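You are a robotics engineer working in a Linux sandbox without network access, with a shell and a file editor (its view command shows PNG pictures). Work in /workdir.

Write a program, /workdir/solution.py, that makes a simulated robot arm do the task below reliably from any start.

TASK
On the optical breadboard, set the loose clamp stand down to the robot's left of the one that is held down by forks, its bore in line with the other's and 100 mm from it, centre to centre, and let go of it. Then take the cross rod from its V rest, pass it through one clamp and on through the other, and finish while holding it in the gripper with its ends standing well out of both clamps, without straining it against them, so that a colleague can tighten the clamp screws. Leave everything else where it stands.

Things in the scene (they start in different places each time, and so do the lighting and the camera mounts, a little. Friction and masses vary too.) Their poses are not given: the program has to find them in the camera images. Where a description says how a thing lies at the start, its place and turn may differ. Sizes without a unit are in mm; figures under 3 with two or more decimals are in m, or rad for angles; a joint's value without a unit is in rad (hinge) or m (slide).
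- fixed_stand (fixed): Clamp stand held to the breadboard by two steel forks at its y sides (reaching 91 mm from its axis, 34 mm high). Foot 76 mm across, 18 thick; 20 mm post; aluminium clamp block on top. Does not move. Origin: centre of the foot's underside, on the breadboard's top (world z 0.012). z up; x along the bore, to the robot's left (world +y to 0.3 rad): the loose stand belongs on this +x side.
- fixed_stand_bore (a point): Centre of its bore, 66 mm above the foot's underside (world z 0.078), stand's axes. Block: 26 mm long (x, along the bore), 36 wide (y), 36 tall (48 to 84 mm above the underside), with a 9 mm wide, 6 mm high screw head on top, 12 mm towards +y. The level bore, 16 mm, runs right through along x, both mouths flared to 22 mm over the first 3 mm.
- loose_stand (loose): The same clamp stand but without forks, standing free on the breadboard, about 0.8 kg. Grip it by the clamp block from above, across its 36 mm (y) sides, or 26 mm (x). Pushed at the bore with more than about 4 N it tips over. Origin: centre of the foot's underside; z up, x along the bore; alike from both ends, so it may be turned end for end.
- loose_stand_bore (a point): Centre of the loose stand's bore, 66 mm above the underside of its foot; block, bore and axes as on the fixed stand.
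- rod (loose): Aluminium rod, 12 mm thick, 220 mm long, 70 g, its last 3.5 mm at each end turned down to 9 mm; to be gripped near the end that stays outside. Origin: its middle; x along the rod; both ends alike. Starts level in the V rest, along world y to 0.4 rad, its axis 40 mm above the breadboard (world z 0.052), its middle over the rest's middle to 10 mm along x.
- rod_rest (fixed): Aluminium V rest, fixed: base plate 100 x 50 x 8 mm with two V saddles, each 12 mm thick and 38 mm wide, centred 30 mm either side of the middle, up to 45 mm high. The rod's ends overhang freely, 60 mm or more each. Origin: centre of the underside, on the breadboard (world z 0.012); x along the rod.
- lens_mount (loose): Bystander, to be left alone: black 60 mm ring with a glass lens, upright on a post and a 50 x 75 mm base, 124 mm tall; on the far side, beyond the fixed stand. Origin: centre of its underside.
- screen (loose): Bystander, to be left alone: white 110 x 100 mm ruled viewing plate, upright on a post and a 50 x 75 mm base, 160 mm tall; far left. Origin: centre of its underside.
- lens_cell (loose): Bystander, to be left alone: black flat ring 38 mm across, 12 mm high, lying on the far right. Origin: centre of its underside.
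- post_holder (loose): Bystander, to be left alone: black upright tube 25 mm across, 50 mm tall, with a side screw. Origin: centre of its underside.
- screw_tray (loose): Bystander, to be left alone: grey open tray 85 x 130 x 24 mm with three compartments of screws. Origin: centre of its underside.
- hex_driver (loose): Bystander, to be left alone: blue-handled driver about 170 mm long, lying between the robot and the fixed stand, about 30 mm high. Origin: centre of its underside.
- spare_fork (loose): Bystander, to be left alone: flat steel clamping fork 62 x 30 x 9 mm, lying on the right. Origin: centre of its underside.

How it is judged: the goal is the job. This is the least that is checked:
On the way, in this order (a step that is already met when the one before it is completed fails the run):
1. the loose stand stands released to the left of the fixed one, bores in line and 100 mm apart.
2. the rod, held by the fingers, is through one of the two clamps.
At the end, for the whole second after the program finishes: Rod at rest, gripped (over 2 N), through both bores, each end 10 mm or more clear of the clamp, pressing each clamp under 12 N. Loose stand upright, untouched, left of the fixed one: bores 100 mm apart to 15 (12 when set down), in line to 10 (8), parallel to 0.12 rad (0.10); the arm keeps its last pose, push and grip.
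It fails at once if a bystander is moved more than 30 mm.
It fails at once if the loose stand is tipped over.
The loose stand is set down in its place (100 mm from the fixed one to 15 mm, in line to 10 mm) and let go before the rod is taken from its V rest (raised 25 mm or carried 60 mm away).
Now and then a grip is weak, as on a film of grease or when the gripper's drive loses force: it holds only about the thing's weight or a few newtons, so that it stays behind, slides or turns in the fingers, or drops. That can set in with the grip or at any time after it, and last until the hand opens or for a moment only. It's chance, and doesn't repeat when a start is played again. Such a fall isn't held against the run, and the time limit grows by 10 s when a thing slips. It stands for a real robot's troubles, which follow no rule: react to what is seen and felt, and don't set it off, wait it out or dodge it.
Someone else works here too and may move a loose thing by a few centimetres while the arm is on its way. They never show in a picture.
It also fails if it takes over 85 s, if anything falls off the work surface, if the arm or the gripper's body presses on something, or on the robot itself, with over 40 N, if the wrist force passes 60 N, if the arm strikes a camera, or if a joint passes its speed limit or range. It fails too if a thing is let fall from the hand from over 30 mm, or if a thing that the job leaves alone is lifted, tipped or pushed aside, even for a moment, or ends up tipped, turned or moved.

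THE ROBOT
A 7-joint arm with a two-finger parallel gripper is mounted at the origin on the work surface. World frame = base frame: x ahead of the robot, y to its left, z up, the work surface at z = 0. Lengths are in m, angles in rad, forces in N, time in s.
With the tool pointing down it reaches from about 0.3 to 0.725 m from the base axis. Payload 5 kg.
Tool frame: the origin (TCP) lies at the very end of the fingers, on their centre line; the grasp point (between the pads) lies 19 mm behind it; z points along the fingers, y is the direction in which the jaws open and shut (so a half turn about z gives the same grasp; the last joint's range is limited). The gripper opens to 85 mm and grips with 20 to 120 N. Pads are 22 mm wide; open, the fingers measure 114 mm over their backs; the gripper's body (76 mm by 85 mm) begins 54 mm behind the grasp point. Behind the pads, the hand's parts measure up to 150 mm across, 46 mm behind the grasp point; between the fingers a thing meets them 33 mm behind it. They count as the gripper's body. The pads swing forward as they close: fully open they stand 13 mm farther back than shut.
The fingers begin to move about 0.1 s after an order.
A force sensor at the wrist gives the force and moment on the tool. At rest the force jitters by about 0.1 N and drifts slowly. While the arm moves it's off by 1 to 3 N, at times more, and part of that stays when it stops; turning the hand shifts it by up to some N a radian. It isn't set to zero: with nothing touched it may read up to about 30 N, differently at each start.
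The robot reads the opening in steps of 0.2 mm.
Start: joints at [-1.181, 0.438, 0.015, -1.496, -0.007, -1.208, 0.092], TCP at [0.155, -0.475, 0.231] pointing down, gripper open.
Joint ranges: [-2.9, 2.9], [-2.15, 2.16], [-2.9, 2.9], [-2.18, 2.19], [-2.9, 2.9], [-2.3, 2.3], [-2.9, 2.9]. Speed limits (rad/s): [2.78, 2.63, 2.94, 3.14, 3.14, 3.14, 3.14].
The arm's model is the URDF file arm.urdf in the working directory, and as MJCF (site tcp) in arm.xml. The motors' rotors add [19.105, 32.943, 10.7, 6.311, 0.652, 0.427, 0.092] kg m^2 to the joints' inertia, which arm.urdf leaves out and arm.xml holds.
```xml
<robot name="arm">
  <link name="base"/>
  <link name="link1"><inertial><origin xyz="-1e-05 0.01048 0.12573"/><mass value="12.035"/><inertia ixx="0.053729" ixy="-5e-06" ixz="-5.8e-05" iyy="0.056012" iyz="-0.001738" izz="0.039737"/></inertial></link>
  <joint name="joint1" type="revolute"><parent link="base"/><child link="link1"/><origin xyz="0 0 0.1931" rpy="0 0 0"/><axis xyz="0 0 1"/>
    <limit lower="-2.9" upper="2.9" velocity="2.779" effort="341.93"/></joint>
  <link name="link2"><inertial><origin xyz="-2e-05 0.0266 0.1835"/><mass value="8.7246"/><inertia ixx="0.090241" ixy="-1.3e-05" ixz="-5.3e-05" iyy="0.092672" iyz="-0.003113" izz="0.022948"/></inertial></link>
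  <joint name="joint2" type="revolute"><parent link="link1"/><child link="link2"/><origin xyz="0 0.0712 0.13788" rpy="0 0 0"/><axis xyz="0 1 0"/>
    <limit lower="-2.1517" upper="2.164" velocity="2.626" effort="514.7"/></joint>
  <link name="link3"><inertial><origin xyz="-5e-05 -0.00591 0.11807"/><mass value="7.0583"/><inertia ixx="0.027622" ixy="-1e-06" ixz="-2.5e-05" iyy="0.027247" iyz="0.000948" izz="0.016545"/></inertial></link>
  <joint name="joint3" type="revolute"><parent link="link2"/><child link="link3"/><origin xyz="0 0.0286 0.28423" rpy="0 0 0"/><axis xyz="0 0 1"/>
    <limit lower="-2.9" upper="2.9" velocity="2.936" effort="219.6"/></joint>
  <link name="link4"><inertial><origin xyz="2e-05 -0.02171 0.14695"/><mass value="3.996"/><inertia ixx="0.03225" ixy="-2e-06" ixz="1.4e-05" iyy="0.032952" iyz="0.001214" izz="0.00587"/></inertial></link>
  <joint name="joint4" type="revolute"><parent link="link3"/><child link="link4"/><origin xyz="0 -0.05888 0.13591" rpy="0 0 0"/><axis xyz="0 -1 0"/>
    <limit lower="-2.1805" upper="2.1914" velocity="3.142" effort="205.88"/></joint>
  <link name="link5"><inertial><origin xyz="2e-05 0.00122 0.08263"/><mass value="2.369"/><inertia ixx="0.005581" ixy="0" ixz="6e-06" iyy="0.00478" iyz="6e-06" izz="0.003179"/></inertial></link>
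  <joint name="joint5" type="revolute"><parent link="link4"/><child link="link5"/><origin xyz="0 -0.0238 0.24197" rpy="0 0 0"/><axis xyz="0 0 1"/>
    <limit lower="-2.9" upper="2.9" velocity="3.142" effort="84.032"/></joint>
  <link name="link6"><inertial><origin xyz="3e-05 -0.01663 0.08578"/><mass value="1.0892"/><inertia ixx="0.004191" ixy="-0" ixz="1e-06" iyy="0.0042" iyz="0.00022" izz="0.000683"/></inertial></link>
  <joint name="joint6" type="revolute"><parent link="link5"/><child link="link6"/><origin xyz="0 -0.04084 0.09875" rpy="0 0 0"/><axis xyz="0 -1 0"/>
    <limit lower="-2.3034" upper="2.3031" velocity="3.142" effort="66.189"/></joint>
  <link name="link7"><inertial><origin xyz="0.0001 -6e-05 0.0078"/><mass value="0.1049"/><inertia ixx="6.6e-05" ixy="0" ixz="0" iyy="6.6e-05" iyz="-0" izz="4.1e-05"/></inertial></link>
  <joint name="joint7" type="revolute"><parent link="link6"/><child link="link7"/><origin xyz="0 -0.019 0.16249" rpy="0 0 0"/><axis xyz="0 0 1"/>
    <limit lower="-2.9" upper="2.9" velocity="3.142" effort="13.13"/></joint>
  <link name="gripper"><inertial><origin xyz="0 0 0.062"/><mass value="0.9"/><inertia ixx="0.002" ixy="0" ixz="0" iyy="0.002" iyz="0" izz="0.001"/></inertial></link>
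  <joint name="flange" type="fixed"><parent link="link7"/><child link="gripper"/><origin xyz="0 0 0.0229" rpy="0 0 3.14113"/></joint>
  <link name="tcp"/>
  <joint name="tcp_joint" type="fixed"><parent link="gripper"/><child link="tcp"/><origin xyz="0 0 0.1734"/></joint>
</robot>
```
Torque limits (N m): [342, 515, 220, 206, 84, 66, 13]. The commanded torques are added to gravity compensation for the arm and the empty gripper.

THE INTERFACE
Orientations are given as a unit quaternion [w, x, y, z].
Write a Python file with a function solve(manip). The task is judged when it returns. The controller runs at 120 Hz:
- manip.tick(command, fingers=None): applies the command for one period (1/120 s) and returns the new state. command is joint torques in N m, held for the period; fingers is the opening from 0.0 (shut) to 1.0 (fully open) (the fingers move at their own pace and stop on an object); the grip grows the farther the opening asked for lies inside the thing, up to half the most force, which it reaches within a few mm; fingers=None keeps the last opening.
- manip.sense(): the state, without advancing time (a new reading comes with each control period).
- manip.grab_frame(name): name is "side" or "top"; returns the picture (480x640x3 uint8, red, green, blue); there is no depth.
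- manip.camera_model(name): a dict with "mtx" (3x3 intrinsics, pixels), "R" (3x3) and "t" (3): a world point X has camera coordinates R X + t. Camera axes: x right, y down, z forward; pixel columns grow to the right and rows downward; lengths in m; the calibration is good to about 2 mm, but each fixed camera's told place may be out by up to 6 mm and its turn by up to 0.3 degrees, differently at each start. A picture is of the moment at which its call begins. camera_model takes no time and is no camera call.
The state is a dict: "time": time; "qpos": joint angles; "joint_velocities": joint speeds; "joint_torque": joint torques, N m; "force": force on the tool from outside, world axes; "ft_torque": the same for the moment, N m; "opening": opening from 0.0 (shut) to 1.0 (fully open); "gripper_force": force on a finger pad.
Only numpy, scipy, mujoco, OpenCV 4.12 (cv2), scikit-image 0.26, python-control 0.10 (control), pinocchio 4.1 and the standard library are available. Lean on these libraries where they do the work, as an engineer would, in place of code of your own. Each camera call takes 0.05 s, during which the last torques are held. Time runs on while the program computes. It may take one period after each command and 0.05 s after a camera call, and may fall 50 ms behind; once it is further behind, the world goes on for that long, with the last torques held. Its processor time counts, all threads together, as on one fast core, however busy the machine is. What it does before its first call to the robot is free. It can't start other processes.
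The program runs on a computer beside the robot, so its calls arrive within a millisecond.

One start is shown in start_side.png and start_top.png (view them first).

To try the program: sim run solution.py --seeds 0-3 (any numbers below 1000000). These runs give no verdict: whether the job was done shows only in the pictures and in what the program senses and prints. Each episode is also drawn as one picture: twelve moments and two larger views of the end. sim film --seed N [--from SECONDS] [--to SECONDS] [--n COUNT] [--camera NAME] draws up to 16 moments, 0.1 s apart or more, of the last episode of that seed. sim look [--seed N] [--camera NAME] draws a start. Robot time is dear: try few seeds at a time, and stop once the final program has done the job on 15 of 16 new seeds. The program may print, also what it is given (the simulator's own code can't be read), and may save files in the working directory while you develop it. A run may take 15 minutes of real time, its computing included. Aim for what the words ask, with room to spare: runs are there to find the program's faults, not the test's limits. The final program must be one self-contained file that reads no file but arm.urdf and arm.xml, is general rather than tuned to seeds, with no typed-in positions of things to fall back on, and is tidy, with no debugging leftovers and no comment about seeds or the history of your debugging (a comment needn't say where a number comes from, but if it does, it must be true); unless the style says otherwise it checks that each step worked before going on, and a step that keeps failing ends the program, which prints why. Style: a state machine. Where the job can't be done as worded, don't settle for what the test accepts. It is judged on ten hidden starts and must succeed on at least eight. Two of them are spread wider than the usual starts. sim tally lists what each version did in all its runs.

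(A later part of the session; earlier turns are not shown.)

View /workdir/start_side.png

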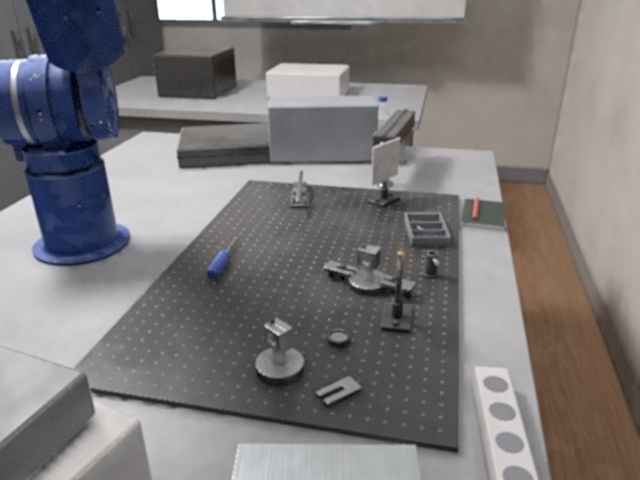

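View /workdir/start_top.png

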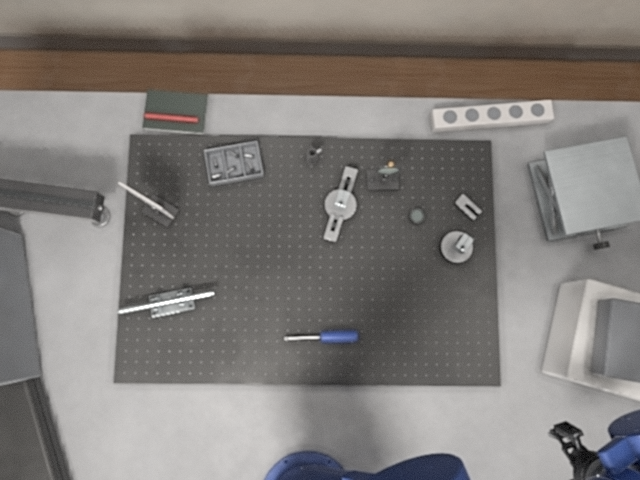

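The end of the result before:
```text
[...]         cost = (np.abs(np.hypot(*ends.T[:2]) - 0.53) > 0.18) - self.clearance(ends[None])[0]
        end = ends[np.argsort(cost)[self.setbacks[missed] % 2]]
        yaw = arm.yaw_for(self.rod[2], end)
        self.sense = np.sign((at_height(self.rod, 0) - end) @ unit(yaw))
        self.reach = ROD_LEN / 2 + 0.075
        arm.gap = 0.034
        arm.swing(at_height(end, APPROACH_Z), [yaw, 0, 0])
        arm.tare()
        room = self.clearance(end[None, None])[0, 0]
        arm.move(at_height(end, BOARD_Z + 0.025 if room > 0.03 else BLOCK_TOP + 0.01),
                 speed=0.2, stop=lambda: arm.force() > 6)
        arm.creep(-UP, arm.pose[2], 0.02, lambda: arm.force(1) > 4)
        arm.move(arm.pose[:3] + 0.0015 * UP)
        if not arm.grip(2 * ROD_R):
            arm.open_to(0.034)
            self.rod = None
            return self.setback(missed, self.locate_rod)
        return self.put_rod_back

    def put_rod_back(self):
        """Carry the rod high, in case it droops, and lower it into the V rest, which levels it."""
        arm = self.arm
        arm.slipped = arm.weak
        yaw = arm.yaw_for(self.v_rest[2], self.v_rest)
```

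```bash
cd /workdir && sed -n 1100,1200p solution.py | tail -40; awk 'length>100' solution.py; cat dev/plot.py; ls data/*.pkl | tail -40; sim tally | tail -20
```

```text
        place = self.free_place_for_rod()
        arm.tare()
        arm.rise(BORE_Z - ROD_DEPTH, lambda: arm.force() > 8)
        arm.move(at_height(place, arm.pose[2]), [arm.pose[3], 0, 0], 0.2, lambda: arm.force() > 8)
        arm.tare()
        for z, speed in ((0.07, 0.08), (BOARD_Z + 0.002, 0.03)):
            arm.creep(-UP, arm.pose[2] - z, speed, lambda: arm.force(1) > 10)
        arm.open_to(0.022)
        arm.hold(0.3)
        self.rod = None
        return self.locate_rod

    def pick_up_stray_rod(self):
        """Grip a rod that lies outside the V rest, towards the end that has more room."""
        arm, missed = self.arm, "the stray rod was not gripped"
        ends = at_height(self.rod, 0) + np.outer([-0.075, 0.075], unit(self.rod[2]))
        cost = (np.abs(np.hypot(*ends.T[:2]) - 0.53) > 0.18) - self.clearance(ends[None])[0]
        end = ends[np.argsort(cost)[self.setbacks[missed] % 2]]
        yaw = arm.yaw_for(self.rod[2], end)
        self.sense = np.sign((at_height(self.rod, 0) - end) @ unit(yaw))
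        self.reach = ROD_LEN / 2 + 0.075
        arm.gap = 0.034
        arm.swing(at_height(end, APPROACH_Z), [yaw, 0, 0])
        arm.tare()
        room = self.clearance(end[None, None])[0, 0]
        arm.move(at_height(end, BOARD_Z + 0.025 if room > 0.03 else BLOCK_TOP + 0.01),
                 speed=0.2, stop=lambda: arm.force() > 6)
        arm.creep(-UP, arm.pose[2], 0.02, lambda: arm.force(1) > 4)
        arm.move(arm.pose[:3] + 0.0015 * UP)
        if not arm.grip(2 * ROD_R):
            arm.open_to(0.034)
            self.rod = None
            return self.setback(missed, self.locate_rod)
        return self.put_rod_back

    def put_rod_back(self):
        """Carry the rod high, in case it droops, and lower it into the V rest, which levels it."""
        arm = self.arm
        arm.slipped = arm.weak
        yaw = arm.yaw_for(self.v_rest[2], self.v_rest)
import pickle,sys,numpy as np,matplotlib; matplotlib.use('Agg')
import matplotlib.pyplot as plt
L=pickle.load(open(sys.argv[1],'rb'))
if len(sys.argv)>2: L=[l for l in L if float(sys.argv[2])<=l['time']<=float(sys.argv[3])]
g=lambda k:np.array([l[k] for l in L]); t=g('time')
f,ax=plt.subplots(8,1,figsize=(18,18),sharex=True)
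ax[0].plot(t,g('pc'));ax[1].plot(t,(g('pc')-g('pr'))*1e3);ax[2].plot(t,(g('qpos')-g('qr'))*1e3)
ax[3].plot(t,g('force')-g('force')[0]);ax[4].plot(t,g('ft_torque')-g('ft_torque')[0]);ax[5].plot(t,g('opening')*85,t,g('fing')*85,t,g('gripper_force'))
ax[6].plot(t,g('tau'));ax[7].plot(t,g('joint_velocities'))
for a,n in zip(ax,'pos perr qerr force torque grip tau qd'.split()): a.set_ylabel(n);a.grid()
ax[2].legend(list('1234567'));ax[3].legend(list('xyz'))
last=None
for l in L:
    if l['tag']!=last: last=l['tag'];ax[0].text(l['time'],0,last,rotation=90)
plt.tight_layout();plt.savefig('/tmp/p.png',dpi=90)
data/r1107_4202.pkl
data/r1107_6167.pkl
data/r1232_4048.pkl
data/r1232_7471.pkl
data/r1348_3812.pkl
data/r1348_5421.pkl
data/r1348_6292.pkl
data/r1348_6525.pkl
data/r1348_9048.pkl
data/r1373_5130.pkl
data/r1373_6186.pkl
data/r1373_6780.pkl
data/r1531_4812.pkl
data/r1531_5058.pkl
data/r1657_4306.pkl
data/r1657_7761.pkl
data/r1960_5722.pkl
data/r2005_5500.pkl
data/r2522_5005.pkl
data/r2527_4963.pkl
data/r2605_8.pkl
data/r3231_5117.pkl
data/r3231_5766.pkl
data/r4165_4854.pkl
data/r4165_8294.pkl
data/r744_4049.pkl
data/r744_5473.pkl
data/r8699_6111.pkl
data/r8699_6445.pkl
data/r8699_9214.pkl
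data/r9208_4293.pkl
data/r9208_7691.pkl
data/r9376_4340.pkl
data/r9376_7263.pkl
data/r9376_8263.pkl
data/t1.pkl
version 1, dev/cap.py: 12 runs, on seeds 0-11; peak wrist force 0 N, highest fall 0 mm, largest shift of a thing to be left alone 0 mm
version 2, dev/t1.py: 1 runs, on seeds 0; peak wrist force 34 N, highest fall 0 mm, largest shift of a thing to be left alone 0 mm
version 3, dev/run.py: 8 runs, on seeds 0-7; peak wrist force 13 N, highest fall 0 mm, largest shift of a thing to be left alone 0 mm
version 4, dev/wig.py: 4 runs, on seeds 8-11; peak wrist force 12 N, highest fall 0 mm, largest shift of a thing to be left alone 0 mm
version 5, dev/fault.py: 4 runs, on seeds 0-1,4-5; peak wrist force 15 N, highest fall 1 mm, largest shift of a thing to be left alone 0 mm
version 6, dev/fault.py: 5 runs, on seeds 2-3,6-7,9; peak wrist force 14 N, highest fall 48 mm, largest shift of a thing to be left alone 0 mm
version 7, dev/cap.py: 30 runs, on seeds 100-129; peak wrist force 0 N, highest fall 0 mm, largest shift of a thing to be left alone 0 mm
version 8, dev/run.py: 5 runs, on seeds 102,105,107,118,125; peak wrist force 11 N, highest fall 0 mm, largest shift of a thing to be left alone 0 mm
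version 9, dev/probe.py: 2 runs, on seeds 4,105; peak wrist force 11 N, highest fall 0 mm, largest shift of a thing to be left alone 0 mm
version 10, dev/probe.py: 2 runs, on seeds 4,105; peak wrist force 11 N, highest fall 0 mm, largest shift of a thing to be left alone 0 mm
version 11, dev/fault.py: 6 runs, on seeds 4,7-10; peak wrist force 14 N, highest fall 41 mm, largest shift of a thing to be left alone 0 mm
The program as it stands hasn't run.
```

```bash
cd /workdir && tail -32 solution.py; python3 - <<'E'
import pickle,numpy as np
for f in ['data/r1373_6186.pkl','data/r9376_8263.pkl','data/r9376_7263.pkl','data/r9376_4340.pkl']:
    L=pickle.load(open(f,'rb'))
    segs=[];last=None
    for l in L:
        if l['tag']!=last: segs.append([]);last=l['tag']
        segs[-1].append(l)
    print(f,[s[0]['tag'] for s in segs])
    for s in segs:
        if 'grip_rod' in s[0]['tag']:
            i=[k for k,l in enumerate(s) if l['gripper_force']>1]
            if i:
                s2=s[i[0]:i[-1]:10]
                print(round(s2[0]['time'],1),[round(float(l['gripper_force'])) for l in s2])
                print([round(float(l['force'][2]-s2[0]['force'][2]),1) for l in s2])
E
```

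```text
        arm.tare()
        room = self.clearance(end[None, None])[0, 0]
        arm.move(at_height(end, BOARD_Z + 0.025 if room > 0.03 else BLOCK_TOP + 0.01),
                 speed=0.2, stop=lambda: arm.force() > 6)
        arm.creep(-UP, arm.pose[2], 0.02, lambda: arm.force(1) > 4)
        arm.move(arm.pose[:3] + 0.0015 * UP)
        if not arm.grip(2 * ROD_R):
            arm.open_to(0.034)
            self.rod = None
            return self.setback(missed, self.locate_rod)
        return self.put_rod_back

    def put_rod_back(self):
        """Carry the rod high, in case it droops, and lower it into the V rest, which levels it."""
        arm = self.arm
        arm.slipped = arm.weak
        yaw = arm.yaw_for(self.v_rest[2], self.v_rest)
        place = at_height(self.v_rest, 0) - (self.reach - ROD_LEN / 2) * self.sense * unit(yaw)
        angles = hand_angles(yaw, 1, lean_for([place], 0.66))
        if not (arm.rise(TRAVEL_Z + 0.02, self.rod_trouble)
                and arm.swing(at_height(place, TRAVEL_Z + 0.02), angles, self.rod_trouble)):
            return self.setback("the rod slipped or caught on the way back", self.recover_rod)
        arm.tare()
        if arm.move(at_height(place, ROD_REST_Z), speed=0.2, stop=lambda: arm.force() > 15):
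            arm.creep(-UP, 0.033, 0.02, lambda: arm.weak or arm.wrench()[2] > 2.5)
        arm.open_to(0.036)
        self.rod = self.v_rest.copy()
        return self.locate_rod if self.stand_in_place(1.6) else self.locate_stand


def solve(manip):
    Job(manip).run()
data/r1373_6186.pkl ['survey', 'touch_fixed_stand', 'locate_stand', 'grip_stand', 'locate_stand', 'grip_stand', 'carry_stand', 'set_stand_down', 'locate_stand', 'locate_rod', 'grip_rod', 'locate_rod', 'grip_rod', 'carry_rod', 'gauge_rod', 'w', 'regrip_in_clamps', 'w', 'check_result', 'send']
32.6 [5, 46, 59, 59, 5, 2, 2, 2, 2]
[0.0, 0.5, 0.6, 0.5, -0.0, 0.5, -0.1, 0.1, 0.0]
37.7 [5, 46, 59, 59, 59, 59, 59, 59, 59, 59, 58, 58, 59, 59, 59, 59, 59, 59, 59]
[0.0, 0.2, 0.4, 0.3, 0.5, 0.8, 2.1, 2.5, 2.4, 0.2, -0.9, -2.2, -2.2, -1.2, -1.1, -0.8, 0.2, -0.3, -0.6]
data/r9376_8263.pkl ['survey', 'touch_fixed_stand', 'locate_stand', 'grip_stand', 'carry_stand', 'set_stand_down', 'locate_stand', 'locate_rod', 'grip_rod', 'w', 'recover_rod', 'locate_rod', 'pick_up_stray_rod', 'put_rod_back', 'locate_rod', 'grip_rod', 'locate_rod', 'grip_rod', 'w', 'gauge_rod', 'push_rod', 'check_result', 'send']
29.5 [2, 42, 59, 59, 59, 59, 59, 59, 59, 59, 59, 58, 58, 58, 58, 58, 58, 58, 58, 58]
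[0.0, 0.6, 0.7, 0.7, 0.7, 0.6, 1.6, 2.5, 2.5, 2.5, 0.3, -0.4, -1.2, -1.7, -1.6, -1.1, -0.0, -0.2, 0.1, -0.8]
50.4 [2, 42, 58, 59, 4, 1, 1, 2, 2]
[0.0, 0.5, 0.8, 0.8, 0.1, -0.2, -0.4, -0.2, -0.2]
55.9 [2, 42, 59, 59, 59, 59, 59, 59, 59, 59, 59, 58, 58, 58, 58, 58, 58, 58, 58, 58]
[0.0, 0.5, 0.6, 0.6, 0.7, 0.6, 2.0, 2.6, 2.2, 2.3, 0.3, -0.9, -1.6, -1.9, -1.5, -0.6, 0.2, 0.3, -0.2, -0.6]
data/r9376_7263.pkl ['survey', 'touch_fixed_stand', 'locate_stand', 'grip_stand', 'carry_stand', 'set_stand_down', 'locate_stand', 'locate_rod', 'grip_rod', 'w', 'recover_rod', 'locate_rod', 'pick_up_stray_rod', 'put_rod_back', 'locate_rod', 'grip_rod', 'w', 'gauge_rod', 'line_up_rod', 'push_rod', 'check_result', 'rest']
29.2 [2, 43, 58, 58, 58, 58, 59, 59, 59, 59, 59, 58, 58, 58, 58, 58, 58, 58]
[0.0, 0.5, 0.7, 0.8, 0.7, 0.8, 1.5, 2.4, 2.8, 2.6, 2.1, -2.0, -1.9, -0.4, -1.6, 0.5, -0.2, 0.2]
49.4 [2, 43, 58, 58, 58, 58, 59, 59, 59, 59, 59, 58, 58, 58, 58, 58, 58, 58]
[0.0, 0.4, 0.6, 0.5, 0.7, 0.6, 1.3, 2.5, 3.0, 2.4, 1.1, -1.2, -2.2, -0.6, -0.2, 0.3, -0.3, -0.8]
data/r9376_4340.pkl ['survey', 'touch_fixed_stand', 'locate_stand', 'grip_stand', 'carry_stand', 'set_stand_down', 'locate_stand', 'locate_rod', 'grip_rod', 'carry_rod', 'gauge_rod', 'insert_rod', 'check_result', 'send']
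26.4 [2, 43, 58, 58, 58, 58, 59, 58, 58, 58, 58, 58, 58, 58, 58]
[0.0, 0.5, 0.7, 0.6, 0.6, 0.6, 0.1, -1.9, -1.5, -1.0, -1.3, -1.0, -1.6, -1.5, -1.6]
```

```bash
cd /workdir && sim run solution.py --seeds 200-203
```

```text
seed 200: ran (44.89 s, 0.44 s of it while the program computed)
  peaks (forces smoothed over 0.04 s; joint_speed as a share of its limit): {'wrist_N': 9.92, 'joint_speed': 0.71}
  printed:
      0.0 s  survey
      0.1 s  touch_fixed_stand
     11.9 s  locate_stand
     13.3 s  grip_stand
     19.3 s  carry_stand
     20.6 s  set_stand_down
     23.9 s  locate_stand
     25.4 s  locate_rod
     25.6 s  grip_rod
     31.1 s  carry_rod
     31.9 s  gauge_rod
     36.9 s  push_rod
     42.1 s  check_result
             the force on the rod reads 0.5 N
    Done: the rod is held through both clamps.
seed 201: ran (42.18 s, 0.41 s of it while the program computed)
  peaks (forces smoothed over 0.04 s; joint_speed as a share of its limit): {'wrist_N': 10.69, 'joint_speed': 0.71}
  printed:
      0.0 s  survey
      0.1 s  touch_fixed_stand
     11.4 s  locate_stand
     12.2 s  grip_stand
     17.7 s  carry_stand
     19.4 s  set_stand_down
     22.6 s  locate_stand
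     24.1 s  locate_rod
     24.3 s  grip_rod
     29.5 s  carry_rod
     30.3 s  gauge_rod
     35.2 s  push_rod
     40.5 s  check_result
             the rod is seen to stand 42 mm out of the loose clamp
             the force on the rod reads 0.5 N
    Done: the rod is held through both clamps.
seed 202: ran (46.06 s, 0.36 s of it while the program computed)
  peaks (forces smoothed over 0.04 s; joint_speed as a share of its limit): {'wrist_N': 9.59, 'joint_speed': 0.71}
  printed:
      0.0 s  survey
      0.1 s  touch_fixed_stand
     11.7 s  locate_stand
     12.5 s  grip_stand
     17.6 s  carry_stand
     19.4 s  set_stand_down
     23.0 s  locate_stand
     24.5 s  locate_rod
     25.6 s  grip_rod
     32.3 s  carry_rod
     34.2 s  gauge_rod
     39.1 s  push_rod
     44.3 s  check_result
             the rod is seen to stand 42 mm out of the loose clamp
             the force on the rod reads 0.6 N
    Done: the rod is held through both clamps.
seed 203: ran (46.65 s, 0.41 s of it while the program computed)
  peaks (forces smoothed over 0.04 s; joint_speed as a share of its limit): {'wrist_N': 11.9, 'joint_speed': 0.71}; upsets: ['loose_stand was moved 23 mm at 13.8 s']
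  printed:
      0.0 s  survey
      0.1 s  touch_fixed_stand
     11.4 s  locate_stand
     13.1 s  grip_stand
             the loose stand seems to have moved
     14.6 s  locate_stand
     16.1 s  grip_stand
     21.0 s  carry_stand
     22.9 s  set_stand_down
     26.2 s  locate_stand
     27.9 s  locate_rod
     28.1 s  grip_rod
     33.5 s  carry_rod
     34.8 s  gauge_rod
     39.7 s  push_rod
     44.9 s  check_result
             the rod is seen to stand 43 mm out of the loose clamp
             the force on the rod reads 0.6 N
    Done: the rod is held through both clamps.
seed 200 drawn, picture: /workdir/pics/film_83_200.png
seed 201 drawn, picture: /workdir/pics/film_83_201.png
seed 202 drawn, picture: /workdir/pics/film_83_202.png
seed 203 drawn, picture: /workdir/pics/film_83_203.png
4 run
```

View /workdir/pics/film_83_200.png

View /workdir/pics/film_83_201.png

View /workdir/pics/film_83_202.png

View /workdir/pics/film_83_203.png

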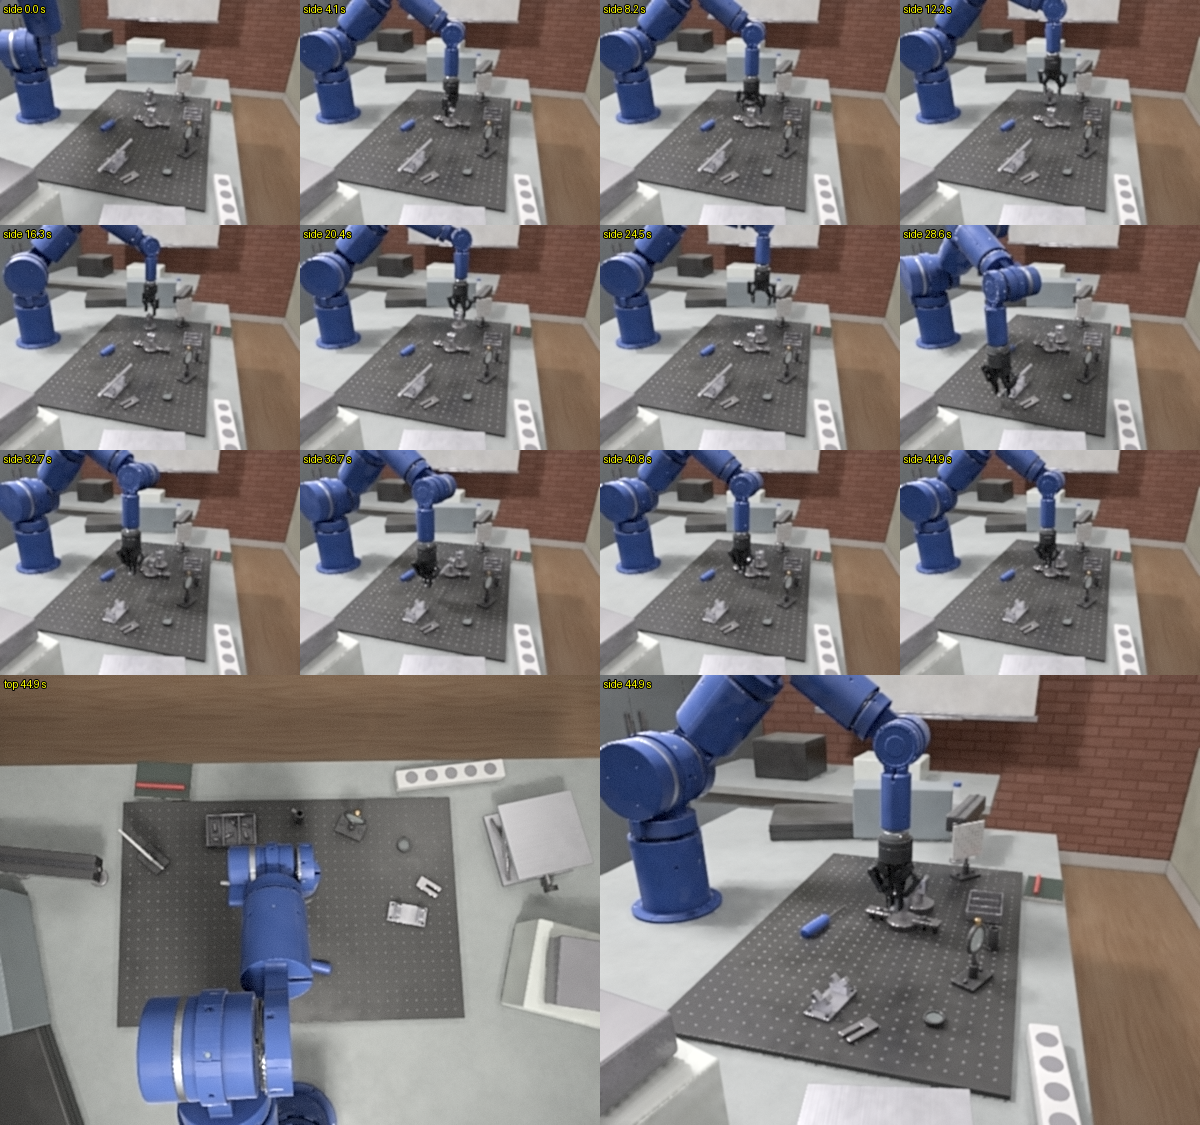

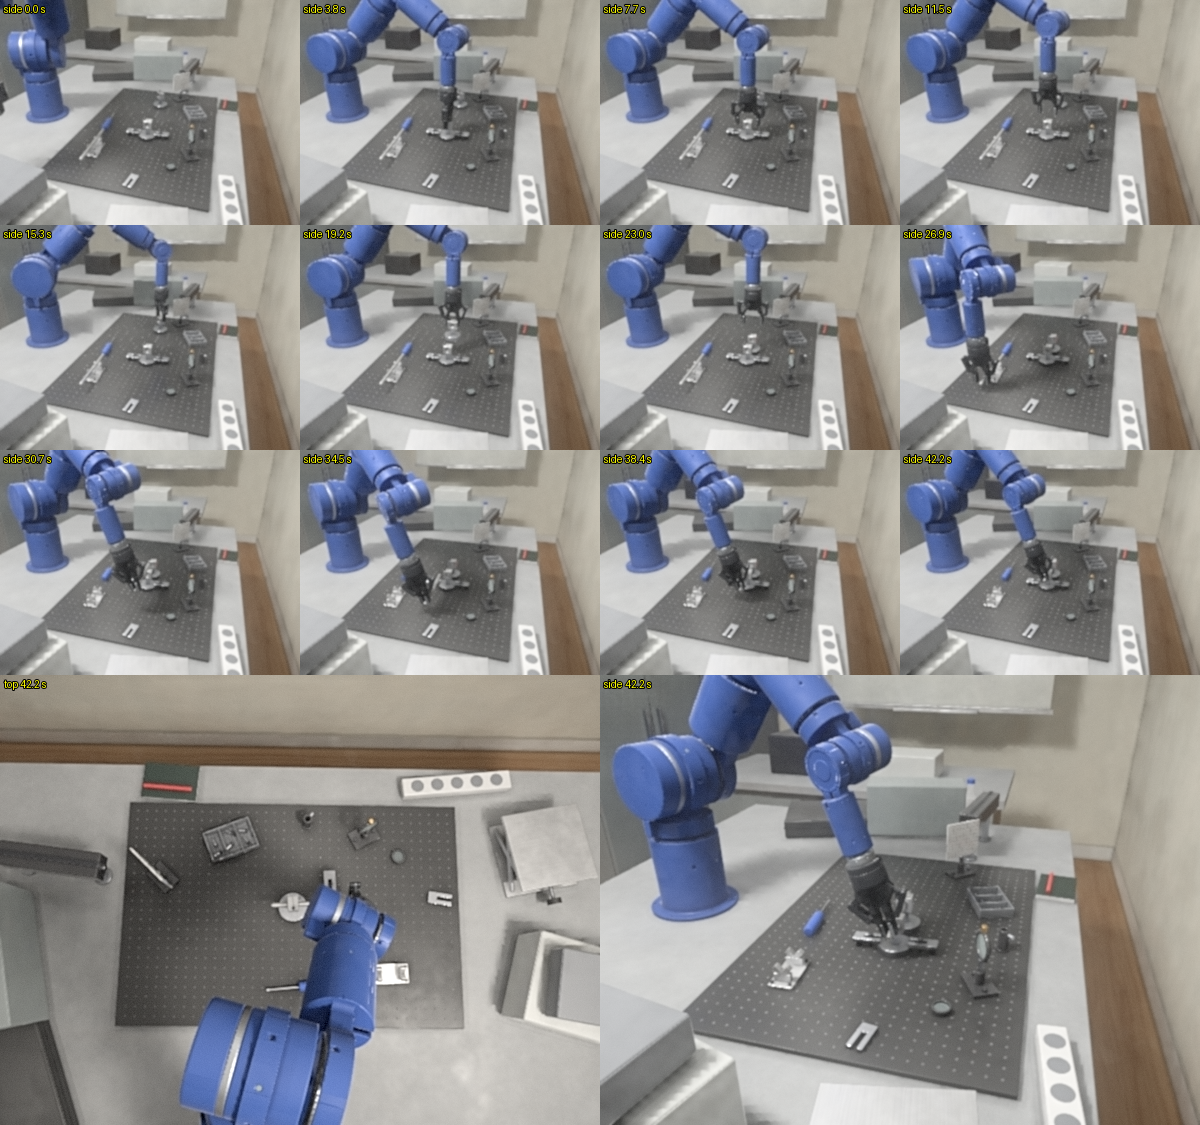

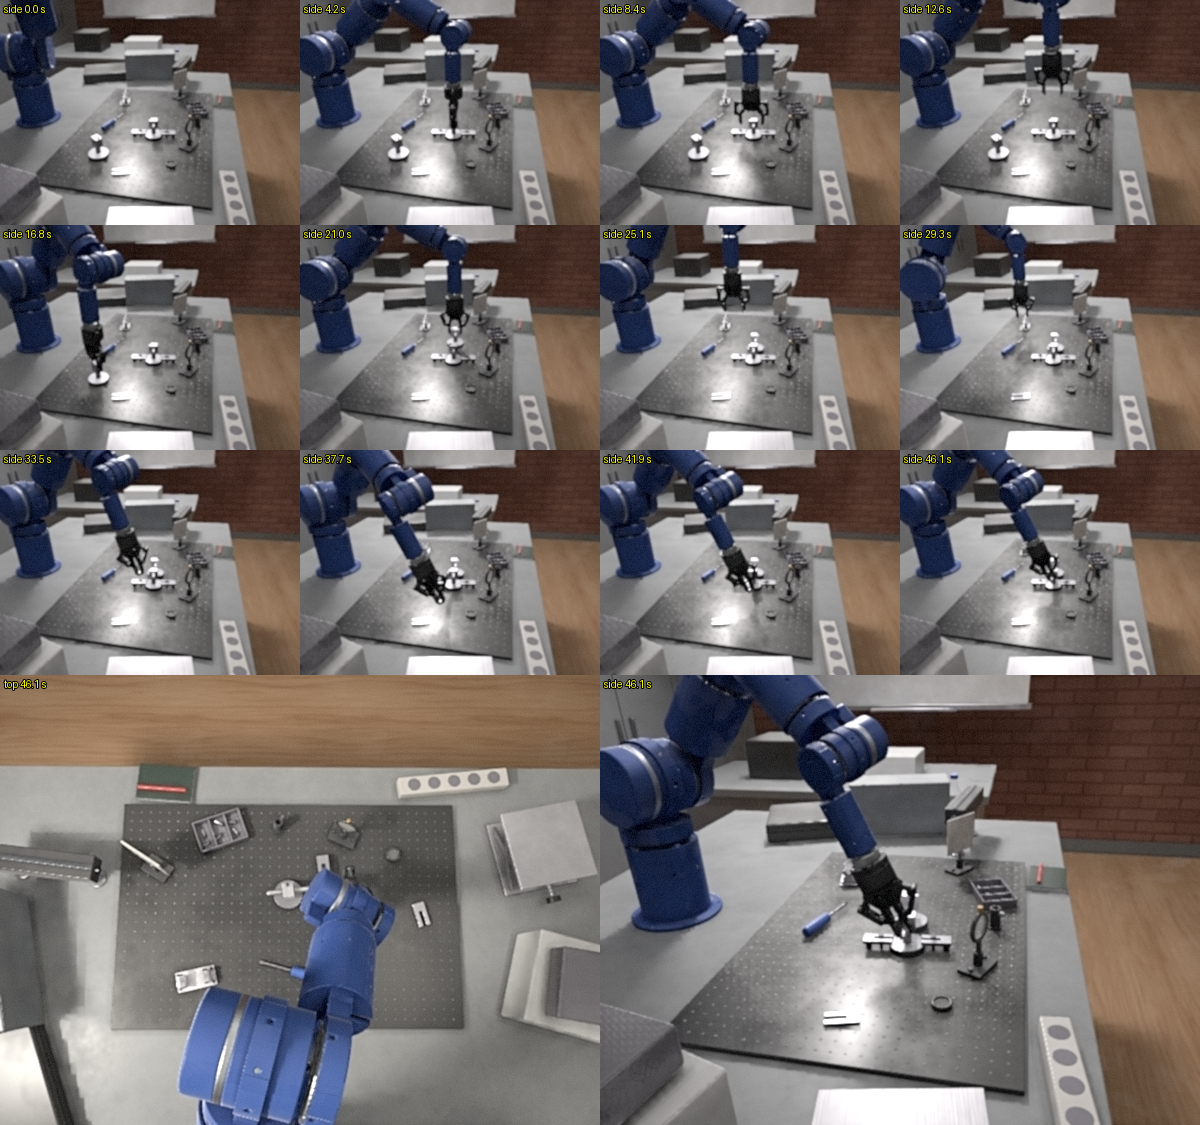

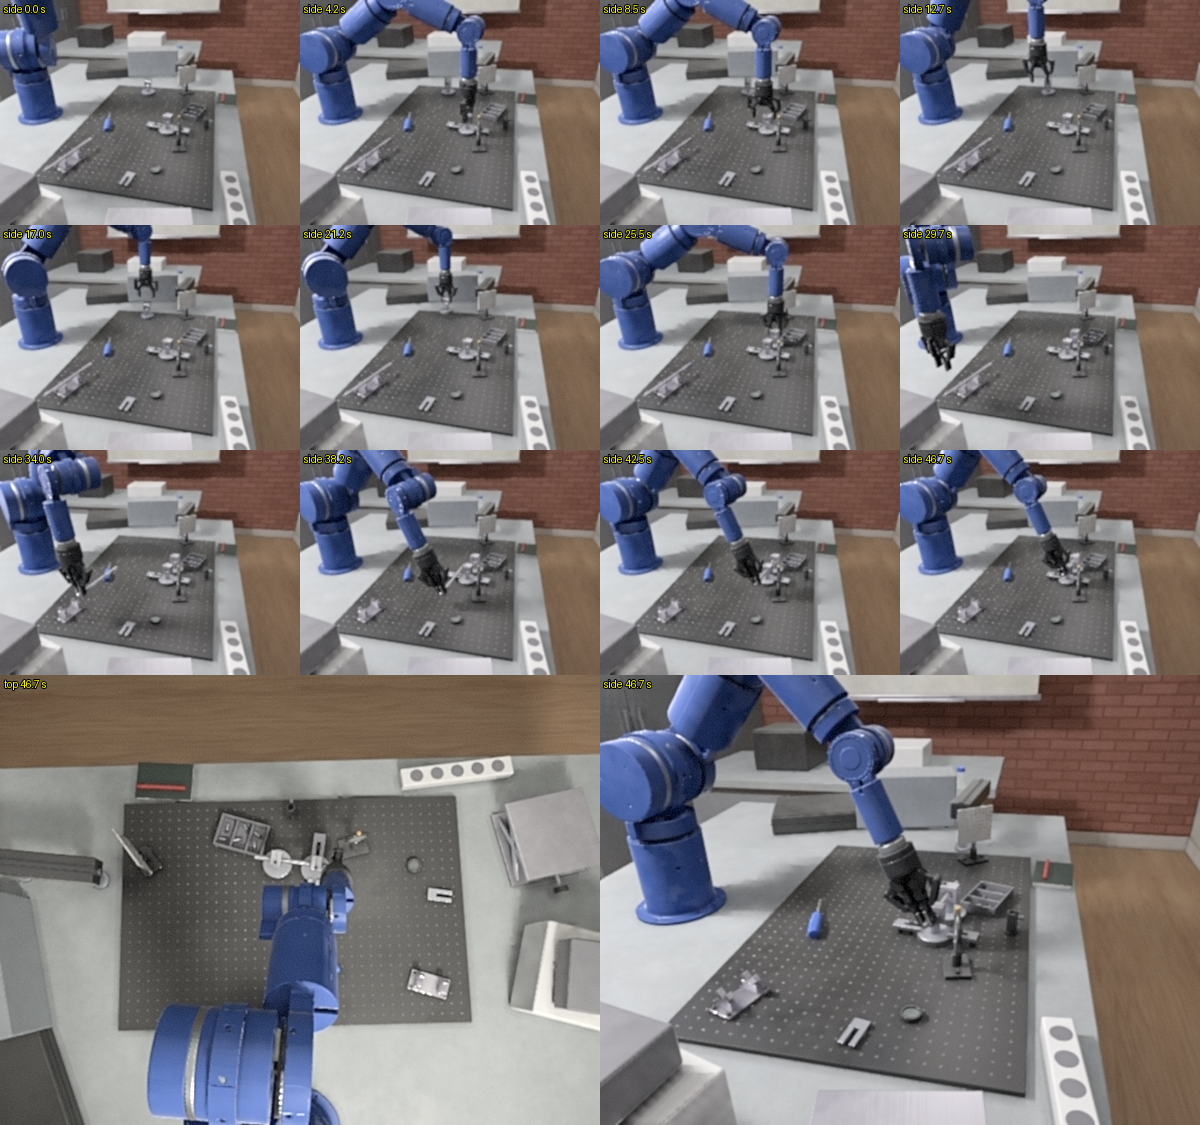

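```bash
cd /workdir && sim run solution.py --seeds 204-207
```

```text
seed 204: ran (44.56 s, 0.45 s of it while the program computed)
  peaks (forces smoothed over 0.04 s; joint_speed as a share of its limit): {'wrist_N': 11.98, 'joint_speed': 0.71}
  printed:
      0.0 s  survey
      0.1 s  touch_fixed_stand
     12.0 s  locate_stand
     13.2 s  grip_stand
     19.1 s  carry_stand
     20.5 s  set_stand_down
     23.7 s  locate_stand
     25.1 s  locate_rod
     25.3 s  grip_rod
     30.9 s  carry_rod
     31.7 s  gauge_rod
     36.7 s  push_rod
     42.0 s  check_result
             the force on the rod reads 0.3 N
    Done: the rod is held through both clamps.
seed 205: ran (47.56 s, 0.41 s of it while the program computed)
  peaks (forces smoothed over 0.04 s; joint_speed as a share of its limit): {'wrist_N': 11.35, 'joint_speed': 0.71}; upsets: ['loose_stand was moved 21 mm at 13.9 s']
  printed:
      0.0 s  survey
      0.1 s  touch_fixed_stand
     11.8 s  locate_stand
     13.2 s  grip_stand
             the loose stand seems to have moved
     14.8 s  locate_stand
     16.2 s  grip_stand
     21.1 s  carry_stand
     22.6 s  set_stand_down
     25.8 s  locate_stand
     27.2 s  locate_rod
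     27.4 s  grip_rod
     33.3 s  carry_rod
     34.6 s  gauge_rod
     39.6 s  push_rod
     44.9 s  check_result
             the force on the rod reads 0.2 N
    Done: the rod is held through both clamps.
seed 206: ran (33.37 s, 0.83 s of it while the program computed)
  peaks (forces smoothed over 0.04 s; joint_speed as a share of its limit): {'wrist_N': 10.93, 'joint_speed': 0.71}; upsets: ['loose_stand was moved 22 mm at 14.0 s']
  printed:
      0.0 s  survey
      0.1 s  touch_fixed_stand
     12.2 s  locate_stand
     13.0 s  grip_stand
             the loose stand seems to have moved
     15.1 s  locate_stand
     16.5 s  grip_stand
     21.4 s  carry_stand
     24.1 s  set_stand_down
     26.7 s  locate_stand
             the loose stand is not to be seen
     30.3 s  locate_stand
             the loose stand is not to be seen
     30.8 s  locate_stand
             the loose stand is not to be seen
     31.4 s  locate_stand
    Stopped in locate_stand: the loose stand is not to be seen, 4 times.
seed 207: ran (44.2 s, 0.59 s of it while the program computed)
  peaks (forces smoothed over 0.04 s; joint_speed as a share of its limit): {'wrist_N': 10.32, 'joint_speed': 0.71}; upsets: ['loose_stand was moved 16 mm at 1.5 s']
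  printed:
      0.0 s  survey
      0.1 s  touch_fixed_stand
     11.8 s  locate_stand
     12.6 s  grip_stand
     18.1 s  carry_stand
     20.2 s  set_stand_down
     23.8 s  locate_stand
     25.2 s  locate_rod
     25.5 s  grip_rod
     30.2 s  carry_rod
     31.2 s  gauge_rod
     36.2 s  push_rod
     41.5 s  check_result
             the force on the rod reads 0.4 N
    Done: the rod is held through both clamps.
seed 204 drawn, picture: /workdir/pics/film_87_204.png
seed 205 drawn, picture: /workdir/pics/film_87_205.png
seed 206 drawn, picture: /workdir/pics/film_87_206.png
seed 207 drawn, picture: /workdir/pics/film_87_207.png
4 run
```

View /workdir/pics/film_87_206.png

View /workdir/pics/film_87_204.png

View /workdir/pics/film_87_205.png

View /workdir/pics/film_87_207.png

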